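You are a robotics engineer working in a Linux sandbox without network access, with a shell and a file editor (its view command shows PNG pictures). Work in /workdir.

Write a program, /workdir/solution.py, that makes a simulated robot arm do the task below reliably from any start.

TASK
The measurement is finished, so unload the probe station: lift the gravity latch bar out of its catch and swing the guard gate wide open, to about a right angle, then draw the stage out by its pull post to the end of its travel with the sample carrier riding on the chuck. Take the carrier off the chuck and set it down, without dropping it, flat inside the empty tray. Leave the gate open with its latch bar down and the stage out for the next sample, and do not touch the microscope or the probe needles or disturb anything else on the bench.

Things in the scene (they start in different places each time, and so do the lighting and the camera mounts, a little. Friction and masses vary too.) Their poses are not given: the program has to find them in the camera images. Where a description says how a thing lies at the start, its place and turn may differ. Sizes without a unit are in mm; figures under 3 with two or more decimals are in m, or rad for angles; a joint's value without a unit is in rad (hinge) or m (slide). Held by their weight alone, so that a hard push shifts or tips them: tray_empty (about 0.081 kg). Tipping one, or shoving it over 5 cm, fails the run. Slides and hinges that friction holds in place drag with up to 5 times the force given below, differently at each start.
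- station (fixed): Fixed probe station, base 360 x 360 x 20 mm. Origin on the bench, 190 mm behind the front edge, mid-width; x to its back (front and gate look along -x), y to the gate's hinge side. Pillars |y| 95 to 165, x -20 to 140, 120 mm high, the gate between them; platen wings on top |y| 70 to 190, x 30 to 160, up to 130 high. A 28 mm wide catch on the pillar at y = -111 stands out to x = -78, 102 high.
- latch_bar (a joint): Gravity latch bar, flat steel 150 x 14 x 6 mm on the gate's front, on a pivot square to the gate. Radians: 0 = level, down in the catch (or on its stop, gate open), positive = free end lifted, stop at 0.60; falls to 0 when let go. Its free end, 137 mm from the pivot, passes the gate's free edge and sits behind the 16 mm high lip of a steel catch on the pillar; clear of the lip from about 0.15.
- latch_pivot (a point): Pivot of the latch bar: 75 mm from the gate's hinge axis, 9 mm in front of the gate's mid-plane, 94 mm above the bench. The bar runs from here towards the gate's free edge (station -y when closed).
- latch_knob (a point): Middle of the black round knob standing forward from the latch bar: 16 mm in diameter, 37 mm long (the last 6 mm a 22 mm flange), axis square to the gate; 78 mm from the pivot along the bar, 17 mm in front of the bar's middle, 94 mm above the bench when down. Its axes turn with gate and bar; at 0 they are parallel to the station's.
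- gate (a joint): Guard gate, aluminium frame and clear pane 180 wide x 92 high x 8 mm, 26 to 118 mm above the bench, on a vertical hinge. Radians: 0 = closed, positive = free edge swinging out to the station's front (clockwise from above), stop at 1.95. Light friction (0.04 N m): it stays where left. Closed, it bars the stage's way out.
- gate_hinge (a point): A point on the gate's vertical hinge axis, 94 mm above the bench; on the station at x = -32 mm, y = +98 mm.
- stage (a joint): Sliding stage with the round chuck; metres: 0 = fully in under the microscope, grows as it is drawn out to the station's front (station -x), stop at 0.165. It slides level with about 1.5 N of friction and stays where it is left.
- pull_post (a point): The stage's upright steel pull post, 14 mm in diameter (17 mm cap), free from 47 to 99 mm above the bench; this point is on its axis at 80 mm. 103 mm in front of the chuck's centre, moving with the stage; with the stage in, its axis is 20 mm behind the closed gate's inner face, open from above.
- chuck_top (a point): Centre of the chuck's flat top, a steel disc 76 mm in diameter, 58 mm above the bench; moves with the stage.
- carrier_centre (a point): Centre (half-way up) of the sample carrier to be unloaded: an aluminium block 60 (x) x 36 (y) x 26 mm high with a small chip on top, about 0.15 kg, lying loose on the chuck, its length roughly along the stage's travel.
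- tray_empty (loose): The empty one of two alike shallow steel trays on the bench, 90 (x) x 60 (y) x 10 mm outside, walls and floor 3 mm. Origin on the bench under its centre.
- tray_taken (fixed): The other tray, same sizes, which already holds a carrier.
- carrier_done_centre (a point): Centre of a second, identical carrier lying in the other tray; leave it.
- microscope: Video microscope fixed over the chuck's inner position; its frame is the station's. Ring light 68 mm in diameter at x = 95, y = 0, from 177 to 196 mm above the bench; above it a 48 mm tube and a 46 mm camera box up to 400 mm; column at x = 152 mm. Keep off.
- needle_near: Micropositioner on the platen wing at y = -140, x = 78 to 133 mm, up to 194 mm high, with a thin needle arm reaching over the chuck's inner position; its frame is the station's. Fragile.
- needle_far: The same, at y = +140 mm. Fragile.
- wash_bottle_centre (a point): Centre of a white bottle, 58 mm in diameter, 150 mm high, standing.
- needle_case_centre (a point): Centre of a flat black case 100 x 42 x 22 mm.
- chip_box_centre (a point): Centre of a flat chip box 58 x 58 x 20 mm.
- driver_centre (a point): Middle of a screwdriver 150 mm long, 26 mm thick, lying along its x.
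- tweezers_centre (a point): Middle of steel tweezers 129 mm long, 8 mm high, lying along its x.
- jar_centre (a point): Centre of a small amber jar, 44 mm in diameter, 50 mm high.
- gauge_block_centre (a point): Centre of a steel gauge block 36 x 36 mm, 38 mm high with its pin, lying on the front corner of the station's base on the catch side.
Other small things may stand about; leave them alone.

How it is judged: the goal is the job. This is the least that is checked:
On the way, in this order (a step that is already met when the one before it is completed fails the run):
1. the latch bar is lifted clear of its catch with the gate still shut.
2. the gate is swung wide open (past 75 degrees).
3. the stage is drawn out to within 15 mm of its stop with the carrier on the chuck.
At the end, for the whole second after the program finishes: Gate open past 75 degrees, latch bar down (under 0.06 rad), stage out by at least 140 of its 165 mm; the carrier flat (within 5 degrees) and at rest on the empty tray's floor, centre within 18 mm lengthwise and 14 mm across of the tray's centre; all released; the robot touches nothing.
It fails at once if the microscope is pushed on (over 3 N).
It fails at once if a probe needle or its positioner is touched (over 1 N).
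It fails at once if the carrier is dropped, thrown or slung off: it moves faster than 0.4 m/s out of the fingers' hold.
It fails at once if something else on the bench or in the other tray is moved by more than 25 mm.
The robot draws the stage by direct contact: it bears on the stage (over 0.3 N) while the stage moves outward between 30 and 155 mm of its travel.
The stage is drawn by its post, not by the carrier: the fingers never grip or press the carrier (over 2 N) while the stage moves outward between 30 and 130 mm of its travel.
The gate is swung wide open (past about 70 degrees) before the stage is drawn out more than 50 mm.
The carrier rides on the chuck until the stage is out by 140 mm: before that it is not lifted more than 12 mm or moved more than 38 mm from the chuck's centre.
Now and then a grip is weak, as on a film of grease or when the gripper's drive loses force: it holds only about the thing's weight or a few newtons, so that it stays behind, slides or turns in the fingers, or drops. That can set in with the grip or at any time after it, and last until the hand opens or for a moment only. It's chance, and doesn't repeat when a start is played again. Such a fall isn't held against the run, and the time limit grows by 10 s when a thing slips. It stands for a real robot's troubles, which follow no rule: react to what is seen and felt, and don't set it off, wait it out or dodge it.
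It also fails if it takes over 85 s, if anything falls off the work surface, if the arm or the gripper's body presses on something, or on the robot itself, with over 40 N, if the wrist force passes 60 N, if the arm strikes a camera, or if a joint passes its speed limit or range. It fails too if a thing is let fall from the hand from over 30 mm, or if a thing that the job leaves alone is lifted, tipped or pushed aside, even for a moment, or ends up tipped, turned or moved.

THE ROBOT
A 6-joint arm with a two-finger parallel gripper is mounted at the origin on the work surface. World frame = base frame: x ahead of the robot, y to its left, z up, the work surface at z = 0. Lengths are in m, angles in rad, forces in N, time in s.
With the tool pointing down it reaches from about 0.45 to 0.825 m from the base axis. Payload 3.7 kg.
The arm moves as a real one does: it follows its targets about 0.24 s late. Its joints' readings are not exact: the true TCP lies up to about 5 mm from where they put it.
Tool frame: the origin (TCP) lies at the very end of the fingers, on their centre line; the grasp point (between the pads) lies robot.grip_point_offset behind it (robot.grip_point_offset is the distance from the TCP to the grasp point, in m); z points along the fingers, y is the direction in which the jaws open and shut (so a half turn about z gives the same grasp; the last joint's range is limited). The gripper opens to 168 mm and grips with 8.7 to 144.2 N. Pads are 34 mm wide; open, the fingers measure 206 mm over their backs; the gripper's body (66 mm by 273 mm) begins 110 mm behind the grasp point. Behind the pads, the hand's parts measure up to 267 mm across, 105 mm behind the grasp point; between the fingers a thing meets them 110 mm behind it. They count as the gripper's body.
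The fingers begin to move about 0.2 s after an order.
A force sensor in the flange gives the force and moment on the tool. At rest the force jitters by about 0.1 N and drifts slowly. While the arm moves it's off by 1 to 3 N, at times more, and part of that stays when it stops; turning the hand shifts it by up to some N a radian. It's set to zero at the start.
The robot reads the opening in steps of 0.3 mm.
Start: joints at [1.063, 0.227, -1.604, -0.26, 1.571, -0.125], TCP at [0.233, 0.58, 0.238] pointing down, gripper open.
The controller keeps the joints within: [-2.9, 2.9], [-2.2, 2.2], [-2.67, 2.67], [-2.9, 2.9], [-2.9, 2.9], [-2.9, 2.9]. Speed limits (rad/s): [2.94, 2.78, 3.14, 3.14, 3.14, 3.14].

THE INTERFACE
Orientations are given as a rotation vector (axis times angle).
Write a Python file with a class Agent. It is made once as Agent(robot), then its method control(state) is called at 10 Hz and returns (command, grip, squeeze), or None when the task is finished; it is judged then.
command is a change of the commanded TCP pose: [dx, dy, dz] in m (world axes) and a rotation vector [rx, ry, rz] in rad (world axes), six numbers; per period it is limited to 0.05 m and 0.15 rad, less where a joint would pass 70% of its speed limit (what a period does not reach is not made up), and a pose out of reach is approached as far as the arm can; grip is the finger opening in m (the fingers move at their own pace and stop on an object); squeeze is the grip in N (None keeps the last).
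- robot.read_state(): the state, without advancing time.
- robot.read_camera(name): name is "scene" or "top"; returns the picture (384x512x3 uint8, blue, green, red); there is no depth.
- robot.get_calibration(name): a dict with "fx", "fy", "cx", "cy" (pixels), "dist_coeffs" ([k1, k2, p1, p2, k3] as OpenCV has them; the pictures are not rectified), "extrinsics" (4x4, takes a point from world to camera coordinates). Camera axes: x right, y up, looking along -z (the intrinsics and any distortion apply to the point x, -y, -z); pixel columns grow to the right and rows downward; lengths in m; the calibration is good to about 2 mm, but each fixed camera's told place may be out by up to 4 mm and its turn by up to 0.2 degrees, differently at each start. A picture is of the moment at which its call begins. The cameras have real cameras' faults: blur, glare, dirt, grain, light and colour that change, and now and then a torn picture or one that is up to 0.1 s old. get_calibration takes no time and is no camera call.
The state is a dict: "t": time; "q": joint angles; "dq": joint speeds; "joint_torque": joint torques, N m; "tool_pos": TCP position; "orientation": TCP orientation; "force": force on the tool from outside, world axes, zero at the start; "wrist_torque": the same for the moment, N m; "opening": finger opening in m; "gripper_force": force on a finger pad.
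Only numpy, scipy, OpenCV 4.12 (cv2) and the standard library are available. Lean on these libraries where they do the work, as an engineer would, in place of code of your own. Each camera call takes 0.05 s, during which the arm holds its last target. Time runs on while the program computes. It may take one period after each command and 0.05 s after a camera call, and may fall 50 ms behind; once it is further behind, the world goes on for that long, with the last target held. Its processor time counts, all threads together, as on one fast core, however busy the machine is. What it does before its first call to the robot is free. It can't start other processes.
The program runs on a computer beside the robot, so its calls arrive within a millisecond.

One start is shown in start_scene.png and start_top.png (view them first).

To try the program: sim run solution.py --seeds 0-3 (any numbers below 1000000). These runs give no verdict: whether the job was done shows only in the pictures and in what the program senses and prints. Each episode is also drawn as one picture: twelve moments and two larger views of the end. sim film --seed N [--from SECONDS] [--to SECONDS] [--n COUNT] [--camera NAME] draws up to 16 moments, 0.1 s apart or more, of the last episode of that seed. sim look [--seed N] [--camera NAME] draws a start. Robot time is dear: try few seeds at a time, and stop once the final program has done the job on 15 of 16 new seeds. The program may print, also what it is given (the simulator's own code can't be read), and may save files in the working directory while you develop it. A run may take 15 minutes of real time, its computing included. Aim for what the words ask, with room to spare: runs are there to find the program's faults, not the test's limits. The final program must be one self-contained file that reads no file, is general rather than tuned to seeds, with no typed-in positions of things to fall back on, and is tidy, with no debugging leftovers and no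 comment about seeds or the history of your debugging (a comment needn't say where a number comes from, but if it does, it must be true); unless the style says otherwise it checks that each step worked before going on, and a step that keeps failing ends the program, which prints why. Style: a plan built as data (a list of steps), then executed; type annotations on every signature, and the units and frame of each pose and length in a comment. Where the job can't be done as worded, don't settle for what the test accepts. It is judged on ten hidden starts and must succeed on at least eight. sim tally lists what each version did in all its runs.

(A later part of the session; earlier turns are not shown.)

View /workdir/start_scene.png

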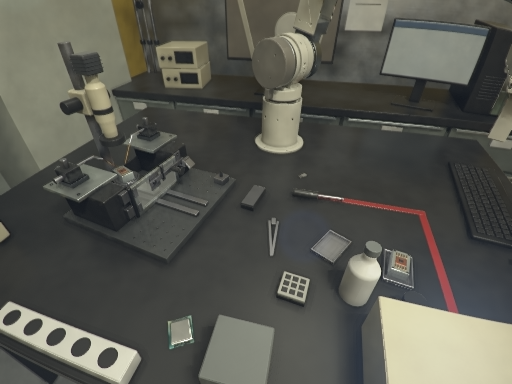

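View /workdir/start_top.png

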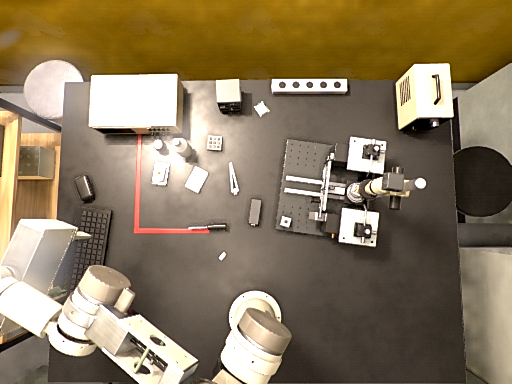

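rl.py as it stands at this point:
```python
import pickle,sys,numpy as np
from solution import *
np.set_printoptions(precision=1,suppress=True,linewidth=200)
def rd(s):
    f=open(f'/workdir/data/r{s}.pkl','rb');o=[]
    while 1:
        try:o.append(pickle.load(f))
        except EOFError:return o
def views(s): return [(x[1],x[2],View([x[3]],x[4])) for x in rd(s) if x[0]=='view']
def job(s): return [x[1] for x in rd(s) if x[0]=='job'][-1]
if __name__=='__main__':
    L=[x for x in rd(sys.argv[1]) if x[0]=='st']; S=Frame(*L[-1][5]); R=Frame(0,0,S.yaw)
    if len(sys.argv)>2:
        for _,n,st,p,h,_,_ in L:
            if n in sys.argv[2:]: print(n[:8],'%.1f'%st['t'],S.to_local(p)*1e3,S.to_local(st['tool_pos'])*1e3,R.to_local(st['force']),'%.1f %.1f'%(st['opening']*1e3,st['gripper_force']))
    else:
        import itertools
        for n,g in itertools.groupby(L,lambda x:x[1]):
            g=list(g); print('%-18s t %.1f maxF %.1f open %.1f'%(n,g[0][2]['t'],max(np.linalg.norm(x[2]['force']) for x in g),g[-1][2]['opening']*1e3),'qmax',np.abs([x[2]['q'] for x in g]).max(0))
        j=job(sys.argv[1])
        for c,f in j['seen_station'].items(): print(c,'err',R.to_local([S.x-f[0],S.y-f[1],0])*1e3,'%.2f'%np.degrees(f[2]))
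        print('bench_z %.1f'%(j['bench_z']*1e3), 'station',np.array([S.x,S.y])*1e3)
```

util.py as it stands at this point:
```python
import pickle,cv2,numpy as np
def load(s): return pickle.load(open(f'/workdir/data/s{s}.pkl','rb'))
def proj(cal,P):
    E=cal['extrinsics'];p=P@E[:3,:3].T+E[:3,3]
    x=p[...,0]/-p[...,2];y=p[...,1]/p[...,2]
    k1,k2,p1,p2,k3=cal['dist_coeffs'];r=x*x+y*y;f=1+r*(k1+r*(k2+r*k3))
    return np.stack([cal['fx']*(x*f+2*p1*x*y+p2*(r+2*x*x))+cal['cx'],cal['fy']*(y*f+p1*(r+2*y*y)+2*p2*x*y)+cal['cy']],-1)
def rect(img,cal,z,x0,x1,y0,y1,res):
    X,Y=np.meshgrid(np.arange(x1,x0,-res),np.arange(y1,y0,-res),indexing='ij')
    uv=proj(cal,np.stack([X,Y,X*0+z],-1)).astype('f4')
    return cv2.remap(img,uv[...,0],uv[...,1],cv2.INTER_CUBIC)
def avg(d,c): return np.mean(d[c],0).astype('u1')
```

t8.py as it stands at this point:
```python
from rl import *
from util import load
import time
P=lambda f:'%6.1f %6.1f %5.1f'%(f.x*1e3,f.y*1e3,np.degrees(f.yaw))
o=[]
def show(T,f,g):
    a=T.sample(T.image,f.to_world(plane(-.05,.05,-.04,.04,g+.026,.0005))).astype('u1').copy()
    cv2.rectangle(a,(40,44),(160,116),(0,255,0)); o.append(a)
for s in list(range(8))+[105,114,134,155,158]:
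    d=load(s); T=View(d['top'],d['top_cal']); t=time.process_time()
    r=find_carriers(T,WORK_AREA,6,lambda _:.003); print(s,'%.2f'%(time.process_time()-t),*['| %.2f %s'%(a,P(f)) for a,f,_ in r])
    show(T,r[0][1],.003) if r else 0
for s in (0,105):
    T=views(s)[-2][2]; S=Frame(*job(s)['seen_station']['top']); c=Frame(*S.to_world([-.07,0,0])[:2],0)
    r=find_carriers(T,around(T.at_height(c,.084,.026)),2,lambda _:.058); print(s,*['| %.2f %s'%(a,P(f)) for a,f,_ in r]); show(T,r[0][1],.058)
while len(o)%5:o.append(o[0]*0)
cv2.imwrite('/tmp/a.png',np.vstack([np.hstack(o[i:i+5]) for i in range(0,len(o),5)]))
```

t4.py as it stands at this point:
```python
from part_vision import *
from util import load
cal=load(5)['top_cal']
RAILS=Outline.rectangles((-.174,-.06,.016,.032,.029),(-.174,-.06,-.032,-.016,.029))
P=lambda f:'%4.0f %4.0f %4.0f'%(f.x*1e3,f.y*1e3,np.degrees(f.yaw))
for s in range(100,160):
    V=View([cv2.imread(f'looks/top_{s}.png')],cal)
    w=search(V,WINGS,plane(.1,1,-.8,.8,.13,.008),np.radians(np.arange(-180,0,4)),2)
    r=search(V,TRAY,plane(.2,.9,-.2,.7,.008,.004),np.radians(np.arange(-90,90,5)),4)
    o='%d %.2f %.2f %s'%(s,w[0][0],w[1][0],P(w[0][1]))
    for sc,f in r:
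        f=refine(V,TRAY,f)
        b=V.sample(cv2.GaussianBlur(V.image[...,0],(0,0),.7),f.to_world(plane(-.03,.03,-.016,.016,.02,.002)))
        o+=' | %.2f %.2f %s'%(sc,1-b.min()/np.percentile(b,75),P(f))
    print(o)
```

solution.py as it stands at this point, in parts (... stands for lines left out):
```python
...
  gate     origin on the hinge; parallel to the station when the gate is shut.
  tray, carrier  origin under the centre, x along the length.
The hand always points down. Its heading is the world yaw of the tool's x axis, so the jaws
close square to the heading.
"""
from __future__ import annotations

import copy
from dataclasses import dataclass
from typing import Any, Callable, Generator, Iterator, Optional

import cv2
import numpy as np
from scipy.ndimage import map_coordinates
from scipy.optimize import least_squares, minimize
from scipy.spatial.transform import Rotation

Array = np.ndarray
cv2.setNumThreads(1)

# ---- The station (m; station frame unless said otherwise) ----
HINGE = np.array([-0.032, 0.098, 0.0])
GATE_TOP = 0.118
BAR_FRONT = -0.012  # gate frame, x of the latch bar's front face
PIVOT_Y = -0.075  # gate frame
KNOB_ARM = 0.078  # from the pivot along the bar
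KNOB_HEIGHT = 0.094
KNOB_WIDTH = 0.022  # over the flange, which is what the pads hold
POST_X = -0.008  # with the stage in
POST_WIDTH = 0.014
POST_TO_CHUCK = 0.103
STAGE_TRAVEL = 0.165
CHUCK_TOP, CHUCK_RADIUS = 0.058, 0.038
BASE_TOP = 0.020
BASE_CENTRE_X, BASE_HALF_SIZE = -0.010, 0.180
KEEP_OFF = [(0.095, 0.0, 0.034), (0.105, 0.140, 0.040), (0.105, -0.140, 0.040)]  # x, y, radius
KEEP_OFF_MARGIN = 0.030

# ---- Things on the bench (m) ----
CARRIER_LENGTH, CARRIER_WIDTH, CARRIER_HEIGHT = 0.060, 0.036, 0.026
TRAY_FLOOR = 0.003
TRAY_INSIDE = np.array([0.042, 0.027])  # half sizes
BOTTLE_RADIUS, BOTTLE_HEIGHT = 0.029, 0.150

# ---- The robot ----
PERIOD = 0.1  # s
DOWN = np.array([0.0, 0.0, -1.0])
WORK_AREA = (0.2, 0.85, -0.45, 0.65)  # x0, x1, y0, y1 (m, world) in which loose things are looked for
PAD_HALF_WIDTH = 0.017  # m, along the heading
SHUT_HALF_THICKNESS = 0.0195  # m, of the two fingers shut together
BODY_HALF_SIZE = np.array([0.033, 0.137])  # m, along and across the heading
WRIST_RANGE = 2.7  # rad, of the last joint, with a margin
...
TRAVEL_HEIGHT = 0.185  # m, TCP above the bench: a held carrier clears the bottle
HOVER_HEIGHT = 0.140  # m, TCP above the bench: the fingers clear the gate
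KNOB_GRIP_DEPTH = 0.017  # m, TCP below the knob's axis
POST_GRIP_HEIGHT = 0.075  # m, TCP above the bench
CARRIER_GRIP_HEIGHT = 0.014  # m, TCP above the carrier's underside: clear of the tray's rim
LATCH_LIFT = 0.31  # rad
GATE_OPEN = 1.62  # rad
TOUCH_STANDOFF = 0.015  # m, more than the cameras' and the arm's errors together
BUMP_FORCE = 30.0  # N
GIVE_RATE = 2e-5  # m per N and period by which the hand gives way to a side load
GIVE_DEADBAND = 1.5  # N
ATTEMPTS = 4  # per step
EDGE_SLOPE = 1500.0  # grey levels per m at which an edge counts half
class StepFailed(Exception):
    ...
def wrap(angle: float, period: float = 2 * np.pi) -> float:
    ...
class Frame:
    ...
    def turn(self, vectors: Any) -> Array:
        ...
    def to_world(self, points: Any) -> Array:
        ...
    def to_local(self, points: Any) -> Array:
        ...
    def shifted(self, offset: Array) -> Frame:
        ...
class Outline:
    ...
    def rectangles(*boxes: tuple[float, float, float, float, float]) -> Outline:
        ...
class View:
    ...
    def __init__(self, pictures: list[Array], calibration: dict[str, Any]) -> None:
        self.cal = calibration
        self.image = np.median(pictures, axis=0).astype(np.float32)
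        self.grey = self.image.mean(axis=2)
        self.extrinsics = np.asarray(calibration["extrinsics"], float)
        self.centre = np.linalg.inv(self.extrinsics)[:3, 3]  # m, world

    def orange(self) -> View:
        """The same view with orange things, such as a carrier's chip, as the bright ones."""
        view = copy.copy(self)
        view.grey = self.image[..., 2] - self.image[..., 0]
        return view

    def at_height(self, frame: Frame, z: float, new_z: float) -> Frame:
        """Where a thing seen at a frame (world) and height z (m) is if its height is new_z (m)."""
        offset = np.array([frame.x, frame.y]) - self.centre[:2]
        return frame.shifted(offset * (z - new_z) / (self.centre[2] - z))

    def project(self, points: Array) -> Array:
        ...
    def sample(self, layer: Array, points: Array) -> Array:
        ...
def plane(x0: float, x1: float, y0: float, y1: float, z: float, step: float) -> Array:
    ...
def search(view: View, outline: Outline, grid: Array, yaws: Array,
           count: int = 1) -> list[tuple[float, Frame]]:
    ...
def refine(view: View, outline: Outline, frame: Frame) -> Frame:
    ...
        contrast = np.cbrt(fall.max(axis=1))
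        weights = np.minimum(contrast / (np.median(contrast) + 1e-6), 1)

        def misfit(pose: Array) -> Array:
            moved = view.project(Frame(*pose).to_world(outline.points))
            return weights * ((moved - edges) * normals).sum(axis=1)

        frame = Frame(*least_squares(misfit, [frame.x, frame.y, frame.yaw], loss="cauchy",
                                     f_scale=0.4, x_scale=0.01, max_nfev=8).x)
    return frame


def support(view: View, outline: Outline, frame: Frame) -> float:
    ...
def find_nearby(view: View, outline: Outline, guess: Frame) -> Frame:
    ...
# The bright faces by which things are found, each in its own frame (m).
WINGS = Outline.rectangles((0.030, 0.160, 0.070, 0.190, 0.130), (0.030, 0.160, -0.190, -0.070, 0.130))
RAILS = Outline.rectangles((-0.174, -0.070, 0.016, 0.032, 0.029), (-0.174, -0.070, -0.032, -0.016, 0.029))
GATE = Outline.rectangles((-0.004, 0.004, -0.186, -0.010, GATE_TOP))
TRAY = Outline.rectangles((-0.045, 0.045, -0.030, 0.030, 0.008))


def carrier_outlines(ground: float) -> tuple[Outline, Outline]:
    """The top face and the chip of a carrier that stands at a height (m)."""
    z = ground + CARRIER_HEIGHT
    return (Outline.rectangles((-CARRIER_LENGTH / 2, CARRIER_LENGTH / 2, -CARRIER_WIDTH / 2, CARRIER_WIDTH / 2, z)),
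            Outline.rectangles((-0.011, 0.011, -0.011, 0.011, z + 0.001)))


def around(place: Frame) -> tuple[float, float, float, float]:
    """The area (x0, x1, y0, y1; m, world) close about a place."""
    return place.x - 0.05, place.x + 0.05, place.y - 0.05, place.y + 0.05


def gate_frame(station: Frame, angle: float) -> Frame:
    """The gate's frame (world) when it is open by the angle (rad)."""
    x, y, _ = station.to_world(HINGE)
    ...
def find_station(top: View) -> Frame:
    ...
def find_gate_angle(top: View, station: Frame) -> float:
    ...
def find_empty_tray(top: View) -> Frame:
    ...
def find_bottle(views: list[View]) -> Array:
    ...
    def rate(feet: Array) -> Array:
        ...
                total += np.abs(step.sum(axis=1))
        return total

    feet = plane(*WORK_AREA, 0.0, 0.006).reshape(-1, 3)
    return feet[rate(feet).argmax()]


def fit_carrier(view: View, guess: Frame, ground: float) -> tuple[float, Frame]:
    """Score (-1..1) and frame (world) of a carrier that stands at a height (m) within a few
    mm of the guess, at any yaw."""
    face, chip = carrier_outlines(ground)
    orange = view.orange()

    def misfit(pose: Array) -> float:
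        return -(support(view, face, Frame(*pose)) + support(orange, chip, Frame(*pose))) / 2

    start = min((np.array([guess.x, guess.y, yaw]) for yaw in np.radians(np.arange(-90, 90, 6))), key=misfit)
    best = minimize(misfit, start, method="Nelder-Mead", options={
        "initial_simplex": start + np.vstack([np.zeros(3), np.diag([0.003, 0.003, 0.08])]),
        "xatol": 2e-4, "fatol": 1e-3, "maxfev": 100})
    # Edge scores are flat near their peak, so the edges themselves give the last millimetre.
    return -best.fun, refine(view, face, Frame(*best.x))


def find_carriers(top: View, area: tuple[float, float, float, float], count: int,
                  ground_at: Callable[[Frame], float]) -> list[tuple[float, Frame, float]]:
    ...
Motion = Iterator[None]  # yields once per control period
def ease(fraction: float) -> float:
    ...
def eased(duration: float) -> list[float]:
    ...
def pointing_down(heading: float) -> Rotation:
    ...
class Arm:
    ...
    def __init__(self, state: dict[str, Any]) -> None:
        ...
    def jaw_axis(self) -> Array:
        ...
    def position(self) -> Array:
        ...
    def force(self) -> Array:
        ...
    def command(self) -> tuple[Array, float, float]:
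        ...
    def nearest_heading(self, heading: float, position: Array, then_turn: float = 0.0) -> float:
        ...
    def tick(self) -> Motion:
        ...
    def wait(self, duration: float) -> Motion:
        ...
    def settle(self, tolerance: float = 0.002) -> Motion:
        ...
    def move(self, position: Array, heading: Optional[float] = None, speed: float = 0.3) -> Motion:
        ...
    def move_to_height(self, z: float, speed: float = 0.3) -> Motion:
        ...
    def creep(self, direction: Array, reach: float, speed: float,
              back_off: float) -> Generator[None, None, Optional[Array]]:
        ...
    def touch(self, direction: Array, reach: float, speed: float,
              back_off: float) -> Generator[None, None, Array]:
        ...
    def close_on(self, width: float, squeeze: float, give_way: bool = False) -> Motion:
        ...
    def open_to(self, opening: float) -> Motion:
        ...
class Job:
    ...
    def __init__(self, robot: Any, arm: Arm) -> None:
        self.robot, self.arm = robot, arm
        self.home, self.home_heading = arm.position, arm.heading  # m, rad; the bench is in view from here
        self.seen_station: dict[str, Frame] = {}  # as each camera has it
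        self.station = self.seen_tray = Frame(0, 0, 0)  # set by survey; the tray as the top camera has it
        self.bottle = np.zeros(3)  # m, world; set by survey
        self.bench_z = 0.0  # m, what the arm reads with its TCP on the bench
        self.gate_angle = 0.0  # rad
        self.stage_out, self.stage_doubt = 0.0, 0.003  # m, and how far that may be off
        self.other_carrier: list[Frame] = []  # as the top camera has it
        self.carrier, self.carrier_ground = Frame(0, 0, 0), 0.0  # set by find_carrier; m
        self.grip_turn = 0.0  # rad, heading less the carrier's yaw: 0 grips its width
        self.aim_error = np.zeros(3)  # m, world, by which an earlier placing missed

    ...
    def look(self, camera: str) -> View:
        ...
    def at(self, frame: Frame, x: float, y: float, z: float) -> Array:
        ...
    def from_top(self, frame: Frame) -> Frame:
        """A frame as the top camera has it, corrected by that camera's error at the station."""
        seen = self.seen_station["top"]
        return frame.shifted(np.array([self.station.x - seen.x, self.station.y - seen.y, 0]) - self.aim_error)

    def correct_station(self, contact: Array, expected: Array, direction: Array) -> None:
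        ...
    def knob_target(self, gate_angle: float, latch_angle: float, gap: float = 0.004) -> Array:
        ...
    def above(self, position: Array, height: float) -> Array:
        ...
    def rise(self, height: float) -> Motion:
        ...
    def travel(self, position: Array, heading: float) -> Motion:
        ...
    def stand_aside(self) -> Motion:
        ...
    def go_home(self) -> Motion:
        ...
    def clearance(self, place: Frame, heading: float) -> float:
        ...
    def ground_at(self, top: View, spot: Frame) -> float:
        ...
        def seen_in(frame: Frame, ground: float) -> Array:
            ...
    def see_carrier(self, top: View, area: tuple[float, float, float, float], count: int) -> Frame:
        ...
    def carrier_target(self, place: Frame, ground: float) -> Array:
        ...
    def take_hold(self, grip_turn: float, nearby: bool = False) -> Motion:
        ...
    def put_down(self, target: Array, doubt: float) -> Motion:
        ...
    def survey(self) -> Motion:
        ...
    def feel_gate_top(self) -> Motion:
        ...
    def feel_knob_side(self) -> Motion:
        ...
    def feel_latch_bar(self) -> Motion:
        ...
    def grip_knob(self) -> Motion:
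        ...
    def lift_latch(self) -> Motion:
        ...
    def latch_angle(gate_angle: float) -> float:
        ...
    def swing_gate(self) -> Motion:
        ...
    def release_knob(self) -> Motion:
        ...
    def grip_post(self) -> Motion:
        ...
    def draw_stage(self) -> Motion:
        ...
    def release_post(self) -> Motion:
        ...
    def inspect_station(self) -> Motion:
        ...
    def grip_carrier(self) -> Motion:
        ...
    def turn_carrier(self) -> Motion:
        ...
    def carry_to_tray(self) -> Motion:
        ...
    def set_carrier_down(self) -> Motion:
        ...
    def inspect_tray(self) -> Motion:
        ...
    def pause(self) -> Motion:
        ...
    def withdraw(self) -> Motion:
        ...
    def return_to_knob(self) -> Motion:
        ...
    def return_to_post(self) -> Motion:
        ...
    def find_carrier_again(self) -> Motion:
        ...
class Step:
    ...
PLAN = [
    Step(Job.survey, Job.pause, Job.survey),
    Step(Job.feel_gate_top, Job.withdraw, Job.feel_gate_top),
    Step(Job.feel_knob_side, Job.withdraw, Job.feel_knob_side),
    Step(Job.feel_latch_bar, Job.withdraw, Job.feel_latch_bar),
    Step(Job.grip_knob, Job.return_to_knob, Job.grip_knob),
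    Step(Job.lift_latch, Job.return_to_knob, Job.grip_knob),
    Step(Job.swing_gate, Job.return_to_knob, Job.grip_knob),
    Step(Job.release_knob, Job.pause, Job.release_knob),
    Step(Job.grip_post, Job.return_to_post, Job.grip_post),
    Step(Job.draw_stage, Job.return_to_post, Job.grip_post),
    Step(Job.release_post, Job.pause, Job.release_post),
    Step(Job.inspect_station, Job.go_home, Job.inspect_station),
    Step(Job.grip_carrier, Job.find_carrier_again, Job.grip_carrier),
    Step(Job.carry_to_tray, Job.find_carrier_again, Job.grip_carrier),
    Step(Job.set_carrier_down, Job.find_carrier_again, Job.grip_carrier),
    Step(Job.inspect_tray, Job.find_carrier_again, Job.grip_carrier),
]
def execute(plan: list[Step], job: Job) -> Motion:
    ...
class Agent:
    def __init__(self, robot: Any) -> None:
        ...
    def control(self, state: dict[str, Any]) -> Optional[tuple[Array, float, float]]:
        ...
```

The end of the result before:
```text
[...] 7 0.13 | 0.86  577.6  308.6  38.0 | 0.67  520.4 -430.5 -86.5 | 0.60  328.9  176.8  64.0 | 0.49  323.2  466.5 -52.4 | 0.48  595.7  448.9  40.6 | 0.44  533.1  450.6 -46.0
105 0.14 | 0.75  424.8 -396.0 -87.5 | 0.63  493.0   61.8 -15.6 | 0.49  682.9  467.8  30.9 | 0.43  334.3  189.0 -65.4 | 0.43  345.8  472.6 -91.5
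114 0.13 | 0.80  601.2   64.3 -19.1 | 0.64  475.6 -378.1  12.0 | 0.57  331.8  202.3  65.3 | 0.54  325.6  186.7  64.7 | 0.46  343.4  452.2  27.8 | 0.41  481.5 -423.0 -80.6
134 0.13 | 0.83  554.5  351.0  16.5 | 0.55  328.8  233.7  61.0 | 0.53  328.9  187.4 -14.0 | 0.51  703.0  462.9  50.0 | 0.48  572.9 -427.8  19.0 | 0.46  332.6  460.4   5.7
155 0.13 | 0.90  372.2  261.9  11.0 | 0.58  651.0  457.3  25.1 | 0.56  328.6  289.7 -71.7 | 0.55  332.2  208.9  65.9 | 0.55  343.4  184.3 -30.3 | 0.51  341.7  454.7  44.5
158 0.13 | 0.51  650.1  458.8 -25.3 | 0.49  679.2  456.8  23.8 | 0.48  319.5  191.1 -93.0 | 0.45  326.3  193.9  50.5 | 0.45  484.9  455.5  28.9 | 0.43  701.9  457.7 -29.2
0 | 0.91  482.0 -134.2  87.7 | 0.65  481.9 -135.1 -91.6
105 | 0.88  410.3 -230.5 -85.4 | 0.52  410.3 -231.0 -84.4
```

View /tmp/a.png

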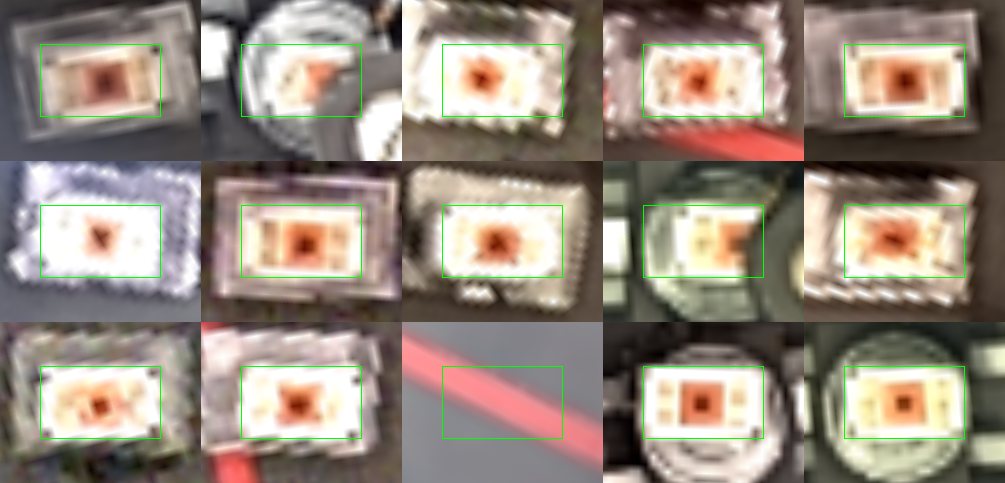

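```bash
cd /workdir; cat > ed.py <<'E'
s=open('/workdir/solution.py').read()
def R(a,b):
    global s
    assert s.count(a)>=1,a
    s=s.replace(a,b)
def between(a,b,new):
    global s
    i=s.index(a); j=s.index(b,i); s=s[:i]+new+s[j:]
def save(): open('/workdir/solution.py','w').write(s)
E
python3 - <<'E'
from ed import *
between("def fit_carrier(","# =====",'''def find_chips(view: View, area: Area, count: int) -> list[Frame]:
    """Places (world) of the clearest orange spots set in white, such as a carrier's chip,
    taking them to be on a carrier that stands on the bench."""
    grid = plane(*area, CHIP_HEIGHT, 0.002)
    blue, _, red = cv2.split(cv2.GaussianBlur(view.sample(view.image, grid), (0, 0), 1.5))
    square = np.ones((15, 15), np.uint8)
    spots = np.minimum(cv2.morphologyEx(blue, cv2.MORPH_BLACKHAT, square),
                       cv2.morphologyEx(red - blue, cv2.MORPH_TOPHAT, square))
    found = []
    for _ in range(count):
        _, peak, _, (col, row) = cv2.minMaxLoc(spots)
        if peak < 12:  # grey levels
            break
        window = np.s_[max(row - 8, 0):row + 9, max(col - 8, 0):col + 9]
        weights = np.maximum(spots[window] - 0.4 * peak, 0)
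        x, y, _ = np.tensordot(weights, grid[window], 2) / weights.sum()
        found.append(Frame(x, y, 0.0))
        cv2.circle(spots, (col, row), 15, 0.0, -1)
    return found


def fit_carrier(view: View, chip: Frame, ground: float) -> tuple[float, Frame]:
    """Score (-1..1) and frame (world) of the carrier under a chip from find_chips, if the
    carrier stands at the height ground (m)."""
    place = view.at_height(chip, CHIP_HEIGHT, ground + CHIP_HEIGHT)
    face = Outline.rectangles((-CARRIER_LENGTH / 2, CARRIER_LENGTH / 2, -CARRIER_WIDTH / 2, CARRIER_WIDTH / 2,
                               ground + CARRIER_HEIGHT))
    yaws = np.radians(np.arange(-90, 90, 2))
    scores = np.array([support(view, face, Frame(place.x, place.y, yaw)) for yaw in yaws])
    weights = np.maximum(scores - scores.max() + 0.15, 0)
    yaw = np.angle(weights @ np.exp(2j * yaws)) / 2
    return float(scores.max()), Frame(place.x, place.y, float(yaw))


''')
between("\n\ndef carrier_outlines","\n\ndef around","")
between("    def orange(","    def at_height","")
R("import copy\n","");R("least_squares, minimize","least_squares")
R("Array = np.ndarray\n","Array = np.ndarray\nArea = tuple[float, float, float, float]  # x0, x1, y0, y1 (m, world)\n")
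R("def around(place: Frame) -> tuple[float, float, float, float]:\n    \"\"\"The area (x0, x1, y0, y1; m, world) close","def around(place: Frame) -> Area:\n    \"\"\"The area close")
R("TRAY_FLOOR = 0.003\n","CHIP_HEIGHT = 0.027  # above the carrier's underside\nTRAY_FLOOR = 0.003\n")
save()
E
cat > t8.py <<'E'
from rl import *
from util import load
import time,glob
P=lambda f:'%6.1f %6.1f %5.1f'%(f.x*1e3,f.y*1e3,np.degrees(f.yaw))
o=[]
def show(T,f,g,t=''):
    a=T.sample(T.image,f.to_world(plane(-.05,.05,-.04,.04,g+.026,.0007))).astype('u1').copy()
    cv2.rectangle(a,(29,31),(114,83),(0,255,0)); cv2.putText(a,t,(2,12),0,.45,(255,0,255)); o.append(a)
cal=load(5)['top_cal']
for s in range(100,160):
    T=View([cv2.imread(f'looks/top_{s}.png')],cal)
    r=[fit_carrier(T,c,.003) for c in find_chips(T,(.2,.85,-.05,.65),5)]
    print(s,*['| %.2f %s'%(a,P(f)) for a,f in r])
    if r: a,f=max(r,key=lambda x:x[0]); show(T,f,.003,'%d %.2f'%(s,a))
for s in (0,105):
  for c,t,T in views(s)[-2:]:
    S=Frame(*job(s)['seen_station'][c]); ch=Frame(*S.to_world([-.07,0,0])[:2],0)
    r=[fit_carrier(T,c,.058) for c in find_chips(T,around(T.at_height(ch,.085,.027)),1)]; print(s,c,*['| %.2f %s %.1f'%(a,S.to_local([f.x,f.y,0])*1e3,np.degrees(wrap(f.yaw-S.yaw,np.pi))) for a,f in r]); show(T,r[0][1],.058)
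while len(o)%11:o.append(o[0]*0)
cv2.imwrite('/tmp/a.png',np.vstack([np.hstack(o[i:i+11]) for i in range(0,len(o),11)]))
E
python3 t8.py
```

View /tmp/a.png

```text
100 | 0.91  603.1  315.8   7.1 | 0.14  332.6  199.5 -42.9 | 0.20  332.1  237.4  89.7 | 0.27  331.7  270.1  36.3 | 0.34  733.1  313.1  75.6
101 | 0.62  615.3  299.5  -3.0 | 0.31  362.3  306.5  83.3 | 0.63  361.1  271.7 -84.9 | 0.01  491.0  405.3  47.3 | 0.38  801.0  268.7  -7.5
102 | 0.91  605.5  339.1  -4.8 | 0.32  328.4  229.8 -87.1 | 0.20  695.9  453.6  -0.1 | -0.00  584.2  404.3 -15.9 | 0.15  730.8  345.8  10.9
103 | 0.80  549.9  258.2  26.3 | -0.00  603.8  337.4 -19.1 | 0.01  733.8  460.3 -36.3 | 0.21  355.4  182.2 -21.9 | 0.21  353.2  380.1 -87.9
104 | 0.91  533.5  182.4   1.8 | 0.45  684.9  265.5  -4.2 | 0.33  798.8  -47.6  55.5 | -0.10  605.4  296.9 -12.0 | 0.31  838.1  -43.9 -30.5
105 | 0.57  486.4   34.4 -15.3 | 0.28  338.4  176.6   4.5 | 0.12  331.0  213.1  63.1 | 0.28  325.7  242.9 -67.9 | 0.26  327.5  293.1  89.6
106 | 0.74  593.5  257.1  24.3 | 0.14  325.0  427.1  14.2 | 0.19  368.8  431.7  68.0 | 0.36  320.5  391.7  86.5 | 0.06  320.9  347.5 -27.6
107 | 0.74  440.0  269.4  16.5 | 0.14  348.0  273.7  33.2 | 0.04  650.6  331.6 -80.5 | 0.29  347.1  190.1  85.0 | 0.30  805.1  289.9  56.5
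108 | 0.82  470.0  111.6  28.2 | 0.10  509.6  646.3  28.4 | 0.21  783.0  645.5 -40.6 | 0.17  202.5  647.4  74.2 | 0.21  724.3  386.8 -18.7
109 | 0.72  428.2  258.6  23.3 | 0.40  352.3  251.8 -68.9 | 0.30  347.3  201.1 -69.9 | 0.02  838.0  645.1  65.8 | 0.11  758.4  599.9  -9.1
110 | 0.85  431.3  368.5   4.9 | 0.11  312.4  196.8 -79.0 | -0.05  572.1  274.3 -43.0 | 0.09  317.2  162.6 -74.5 | 0.24  747.9  258.0  12.7
111 | 0.77  492.2  204.2 -30.2 | 0.13  725.4  612.6 -11.5 | 0.18  327.3  196.9 -86.8 | 0.04  734.5  300.2  84.3 | 0.04  567.4  340.4  57.4
112 | 0.79  588.1  137.9  20.6 | 0.05  832.1  645.3 -75.1 | 0.18  354.3  181.9 -40.0 | 0.32  846.2  -22.7 -88.6 | 0.24  758.8  352.5  -3.3
113 | 0.92  447.7   30.8  33.5 | 0.39  800.1  -47.5  59.6 | 0.13  706.1  415.4 -34.1 | 0.16  632.9  333.7 -33.9 | 0.18  628.3  -29.5 -72.3
114 | 0.52  614.0   54.9 -23.2 | 0.03  790.6  577.9 -15.0 | 0.08  803.6  609.8 -34.9 | 0.04  639.2  333.0 -79.5 | -0.02  747.0  444.1  -5.4
115 | 0.86  522.6  461.4   9.2 | 0.43  333.6  325.9  86.7 | 0.42  706.7  117.2 -19.9 | 0.07  476.3  342.9 -50.2 | 0.23  579.4   18.6  -1.7
116 | 0.58  428.6  468.2 -11.6 | 0.18  335.4  281.4  63.1 | 0.19  372.3  457.4   2.7 | 0.14  322.1  312.2 -84.1 | 0.33  339.6  245.1 -75.5
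117 | 0.85  452.3  257.9 -37.9 | 0.26  323.2  241.1 -81.9 | 0.17  322.5  205.1  29.8 | 0.36  600.3  425.4  10.6 | 0.22  319.2  279.5 -80.2
118 | 0.74  557.8  369.2  -0.2 | 0.15  651.0  320.5  71.8 | 0.42  676.9  225.2 -26.6 | 0.18  345.9  431.2  70.9 | 0.56  714.0  247.9  83.3
119 | 0.69  478.2  348.8  29.1 | -0.00  596.8  311.4  86.9 | 0.49  325.6  280.8  87.4 | 0.12  719.1  432.9 -22.3 | 0.24  340.0  176.5 -88.8
120 | 0.84  529.1  389.5  31.6 | 0.08  599.3  322.6 -87.8 | 0.32  336.8  297.4  85.8 | 0.24  691.5  450.5   8.1 | 0.41  573.9  462.1   4.2
121 | 0.90  467.8  226.2 -18.4 | 0.05  527.1   44.3 -82.0 | 0.24  715.0  336.2  71.0 | 0.32  319.5  255.9  87.1 | 0.22  782.1  -48.1  81.3
122 | 0.45  505.2   83.1 -47.7 | 0.14  348.1  168.2 -11.3 | 0.20  349.3  211.2  76.8 | 0.67  348.9  245.6 -86.8 | 0.31  657.5  424.9  -8.9
123 | 0.77  636.3  309.3 -10.4 | 0.15  713.4  448.3 -28.5 | 0.45  573.9  439.4  -0.9 | 0.13  780.2  610.3  -3.4 | 0.22  486.9  439.3 -28.9
124 | 0.78  521.0  221.4 -12.4 | 0.21  640.1  421.6  18.7 | 0.44  655.0  202.5   0.3 | 0.13  759.7  331.1  22.8 | 0.36  762.7  255.5  44.2
125 | 0.78  592.5  230.0 -13.1 | 0.18  338.0  439.3 -21.1 | 0.18  346.2  285.8  57.5 | 0.31  345.3  321.0 -85.6 | 0.09  344.7  353.5  64.3
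126 | 0.56  588.1  215.8  15.4 | 0.48  354.6  252.2 -83.3 | 0.32  355.0  194.3  79.5 | 0.42  354.5  220.4 -82.7 | 0.17  623.0  302.5  27.2
127 | 0.79  497.5  364.1  24.0 | 0.23  202.7  644.2   4.0 | 0.05  806.0  -38.7 -34.9 | 0.21  726.5  387.2  10.3 | 0.12  777.8  631.7 -51.5
128 | 0.85  486.4   85.1 -59.3 | -0.05  665.8  337.4  89.1 | 0.22  735.1  449.6  -9.6 | 0.20  759.0  369.6  80.3 | 0.32  331.7  645.7 -15.5
129 | 0.86  353.7  244.5  36.3 | 0.34  319.1  257.2 -80.3 | 0.31  321.3  193.2  84.0 | 0.09  209.4   94.5  59.9 | 0.24  681.4  415.2  29.3
130 | 0.56  490.5  236.2   2.8 | 0.15  327.0  451.4 -62.4 | 0.04  385.3  547.2  35.8 | 0.16  322.8  416.2  76.5 | 0.06  332.8  555.7  80.6
131 | 0.90  518.2  321.1 -24.6 | -0.03  643.8  269.3  68.1 | 0.24  735.9  429.2 -23.4 | 0.12  360.4  244.5 -67.1 | 0.09  753.3  212.8  66.4
132 | 0.33  502.7  431.3   0.6 | 0.34  537.6  394.8  -3.6 | 0.25  532.6  431.1  -1.1 | 0.08  695.3  443.8 -19.3 | 0.02  695.2  338.8 -61.4
133 | 0.72  376.7  189.4  21.1 | 0.26  307.5  194.0 -72.3 | 0.06  713.8  436.2   6.2 | 0.42  432.9  408.7  -2.9 | 0.11  682.5  414.3 -18.6
134 | 0.84  552.5  358.4  14.2 | 0.19  223.6  348.6  10.2 | 0.30  581.3  469.0   4.0 | 0.39  336.0  240.3  89.4 | 0.01  615.7  320.1  36.4
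135 | 0.72  456.0  389.1  19.0 | 0.04  818.6  646.8 -58.7 | -0.01  626.1  337.7   1.8 | 0.05  779.5  645.9 -86.8 | 0.07  748.9  644.8  46.4
136 | 0.84  435.0  331.4   7.6 | 0.10  744.8  462.9 -13.4 | 0.15  345.8  226.7  89.6 | 0.06  658.8  307.0   6.4 | 0.12  786.7  631.8 -10.9
137 | 0.88  411.8  309.7  15.3 | 0.46  352.3  175.2 -87.3 | 0.58  352.8  216.6  88.5 | 0.29  352.9  297.9 -87.7 | 0.01  749.9  561.9 -10.7
138 | 0.62  372.9  218.2  41.4 | 0.12  723.9  450.1  11.4 | 0.16  471.8  448.6  21.7 | 0.13  322.9  180.8  77.3 | 0.23  337.2  232.2 -69.9
139 | 0.92  622.7  270.3 -19.3 | 0.23  332.0  277.5 -85.9 | 0.20  331.7  195.1  -4.8 | 0.16  332.7  232.7  83.2 | -0.11  844.8  -46.7   0.1
140 | 0.84  422.1  341.5 -10.8 | -0.08  841.7  295.6 -80.5 | 0.30  748.3  374.8  12.4 | -0.09  811.3  294.6 -84.4 | 0.20  750.4  405.5  19.7
141 | 0.78  538.2  201.8 -25.4 | 0.27  450.4  419.3 -20.3 | 0.14  520.7  416.3  15.8 | 0.11  228.0  539.5 -88.0 | 0.12  316.0  422.9 -66.8
142 | 0.41  470.2  410.1  45.3 | 0.20  343.9  363.6  80.1 | 0.31  469.1  445.8 -29.1 | 0.07  332.0  551.6  89.2 | 0.36  317.5  643.4 -12.6
143 | 0.86  522.1  314.1 -39.1 | 0.12  324.5  187.3  83.1 | 0.02  617.6  316.4  24.0 | 0.10  336.9  254.2  80.1 | 0.38  740.2  286.9  32.5
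144 | 0.83  536.1  337.2  45.4 | 0.13  692.3  467.8 -28.4 | 0.09  609.0  304.7 -48.7 | 0.17  789.3  -46.9  69.8 | 0.32  318.8  391.6 -88.4
145 | 0.60  505.9  217.1 -27.7 | 0.07  299.4  225.1  15.9 | -0.11  699.4  589.2 -11.2 | 0.07  637.7  153.2  26.2 | 0.22  529.9  207.4  54.5
146 | 0.78  529.4  365.2   4.4 | 0.20  748.4  466.4  23.2 | 0.25  766.7  640.8 -20.0 | 0.08  793.7  -48.0 -86.2 | 0.20  320.6  329.0  83.1
147 | 0.67  419.4  307.7  14.0 | 0.53  325.7  218.0  88.8 | 0.57  325.9  266.4  89.5 | -0.05  567.3  287.7 -49.7 | 0.05  688.9  430.2 -20.6
148 | 0.89  430.4  291.2 -32.4 | 0.13  561.3  283.2  55.5 | 0.27  308.9  201.5 -74.1 | 0.18  705.2  319.6   2.4 | 0.16  311.8  165.3  89.7
149 | 0.82  521.8  279.4 -61.0 | 0.18  332.8  186.8 -55.1 | 0.41  742.8  243.9   4.5 | 0.13  269.0  192.9 -89.8 | 0.33  594.6  438.1   1.0
150 | 0.87  421.8  328.2   7.9 | 0.42  329.4  -40.4  70.9 | 0.08  593.1   35.6 -88.8 | 0.57  347.2  256.4  87.8 | 0.42  344.8  221.9  82.6
151 | 0.67  503.2   84.3   2.3 | 0.10  835.5  643.8  12.9 | 0.07  794.4  644.5  60.0 | 0.10  469.6  442.7  89.9 | 0.11  523.8  439.5 -61.8
152 | 0.82  505.4  433.7  29.7 | -0.01  509.0  294.3 -61.9 | 0.22  845.8  -34.7   9.1 | 0.34  559.6   53.9  -4.7 | 0.24  739.4  335.1 -34.0
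153 | 0.70  493.2  150.8  27.8 | -0.01  631.0  296.1 -86.3 | 0.20  345.3  344.2  -6.8 | 0.23  342.6  221.9  89.2 | 0.06  590.5  -10.3 -83.5
154 | 0.91  614.0  347.8   4.1 | -0.09  689.6  211.9   7.2 | -0.00  845.9  286.6  67.8 | 0.45  843.2  216.8  56.0 | 0.12  742.2  359.8  -6.3
155 | 0.74  348.6  273.7  12.5 | 0.39  319.4  300.0  75.8 | 0.33  716.6  326.1   0.6 | 0.26  627.6  394.7  52.2 | 0.17  795.2  647.3  27.0
156 | 0.80  456.1  278.0  39.2 | 0.22  310.3  645.9  15.6 | 0.15  755.8  637.4 -73.8 | 0.15  310.3  168.8  68.8 | 0.23  323.0  247.6  86.7
157 | 0.88  474.9  126.7  17.1 | 0.13  421.2  457.8 -20.9 | 0.19  762.2  644.6 -25.2 | 0.09  755.1  612.0   6.8 | 0.06  628.2  345.5  16.0
158 | 0.45  414.1  452.2  27.8 | 0.16  323.7  215.7 -71.1 | 0.23  324.2  257.5 -19.1 | 0.23  463.9  461.1   1.7 | 0.19  361.5  454.9  31.0
159 | 0.88  491.4  126.7 -26.0 | 0.43  323.4  279.1 -81.5 | 0.27  323.7  228.2  53.0 | 0.17  644.9  257.6   0.9 | 0.27  322.7  253.4  88.2
0 top | 0.89 [-67.9   4.8   0. ] 6.8
0 scene | 0.86 [-68.    5.3   0. ] 7.7
105 top | 0.85 [-70.2  -3.4   0. ] 1.5
105 scene | 0.77 [-69.2  -4.3   0. ] 3.4
```

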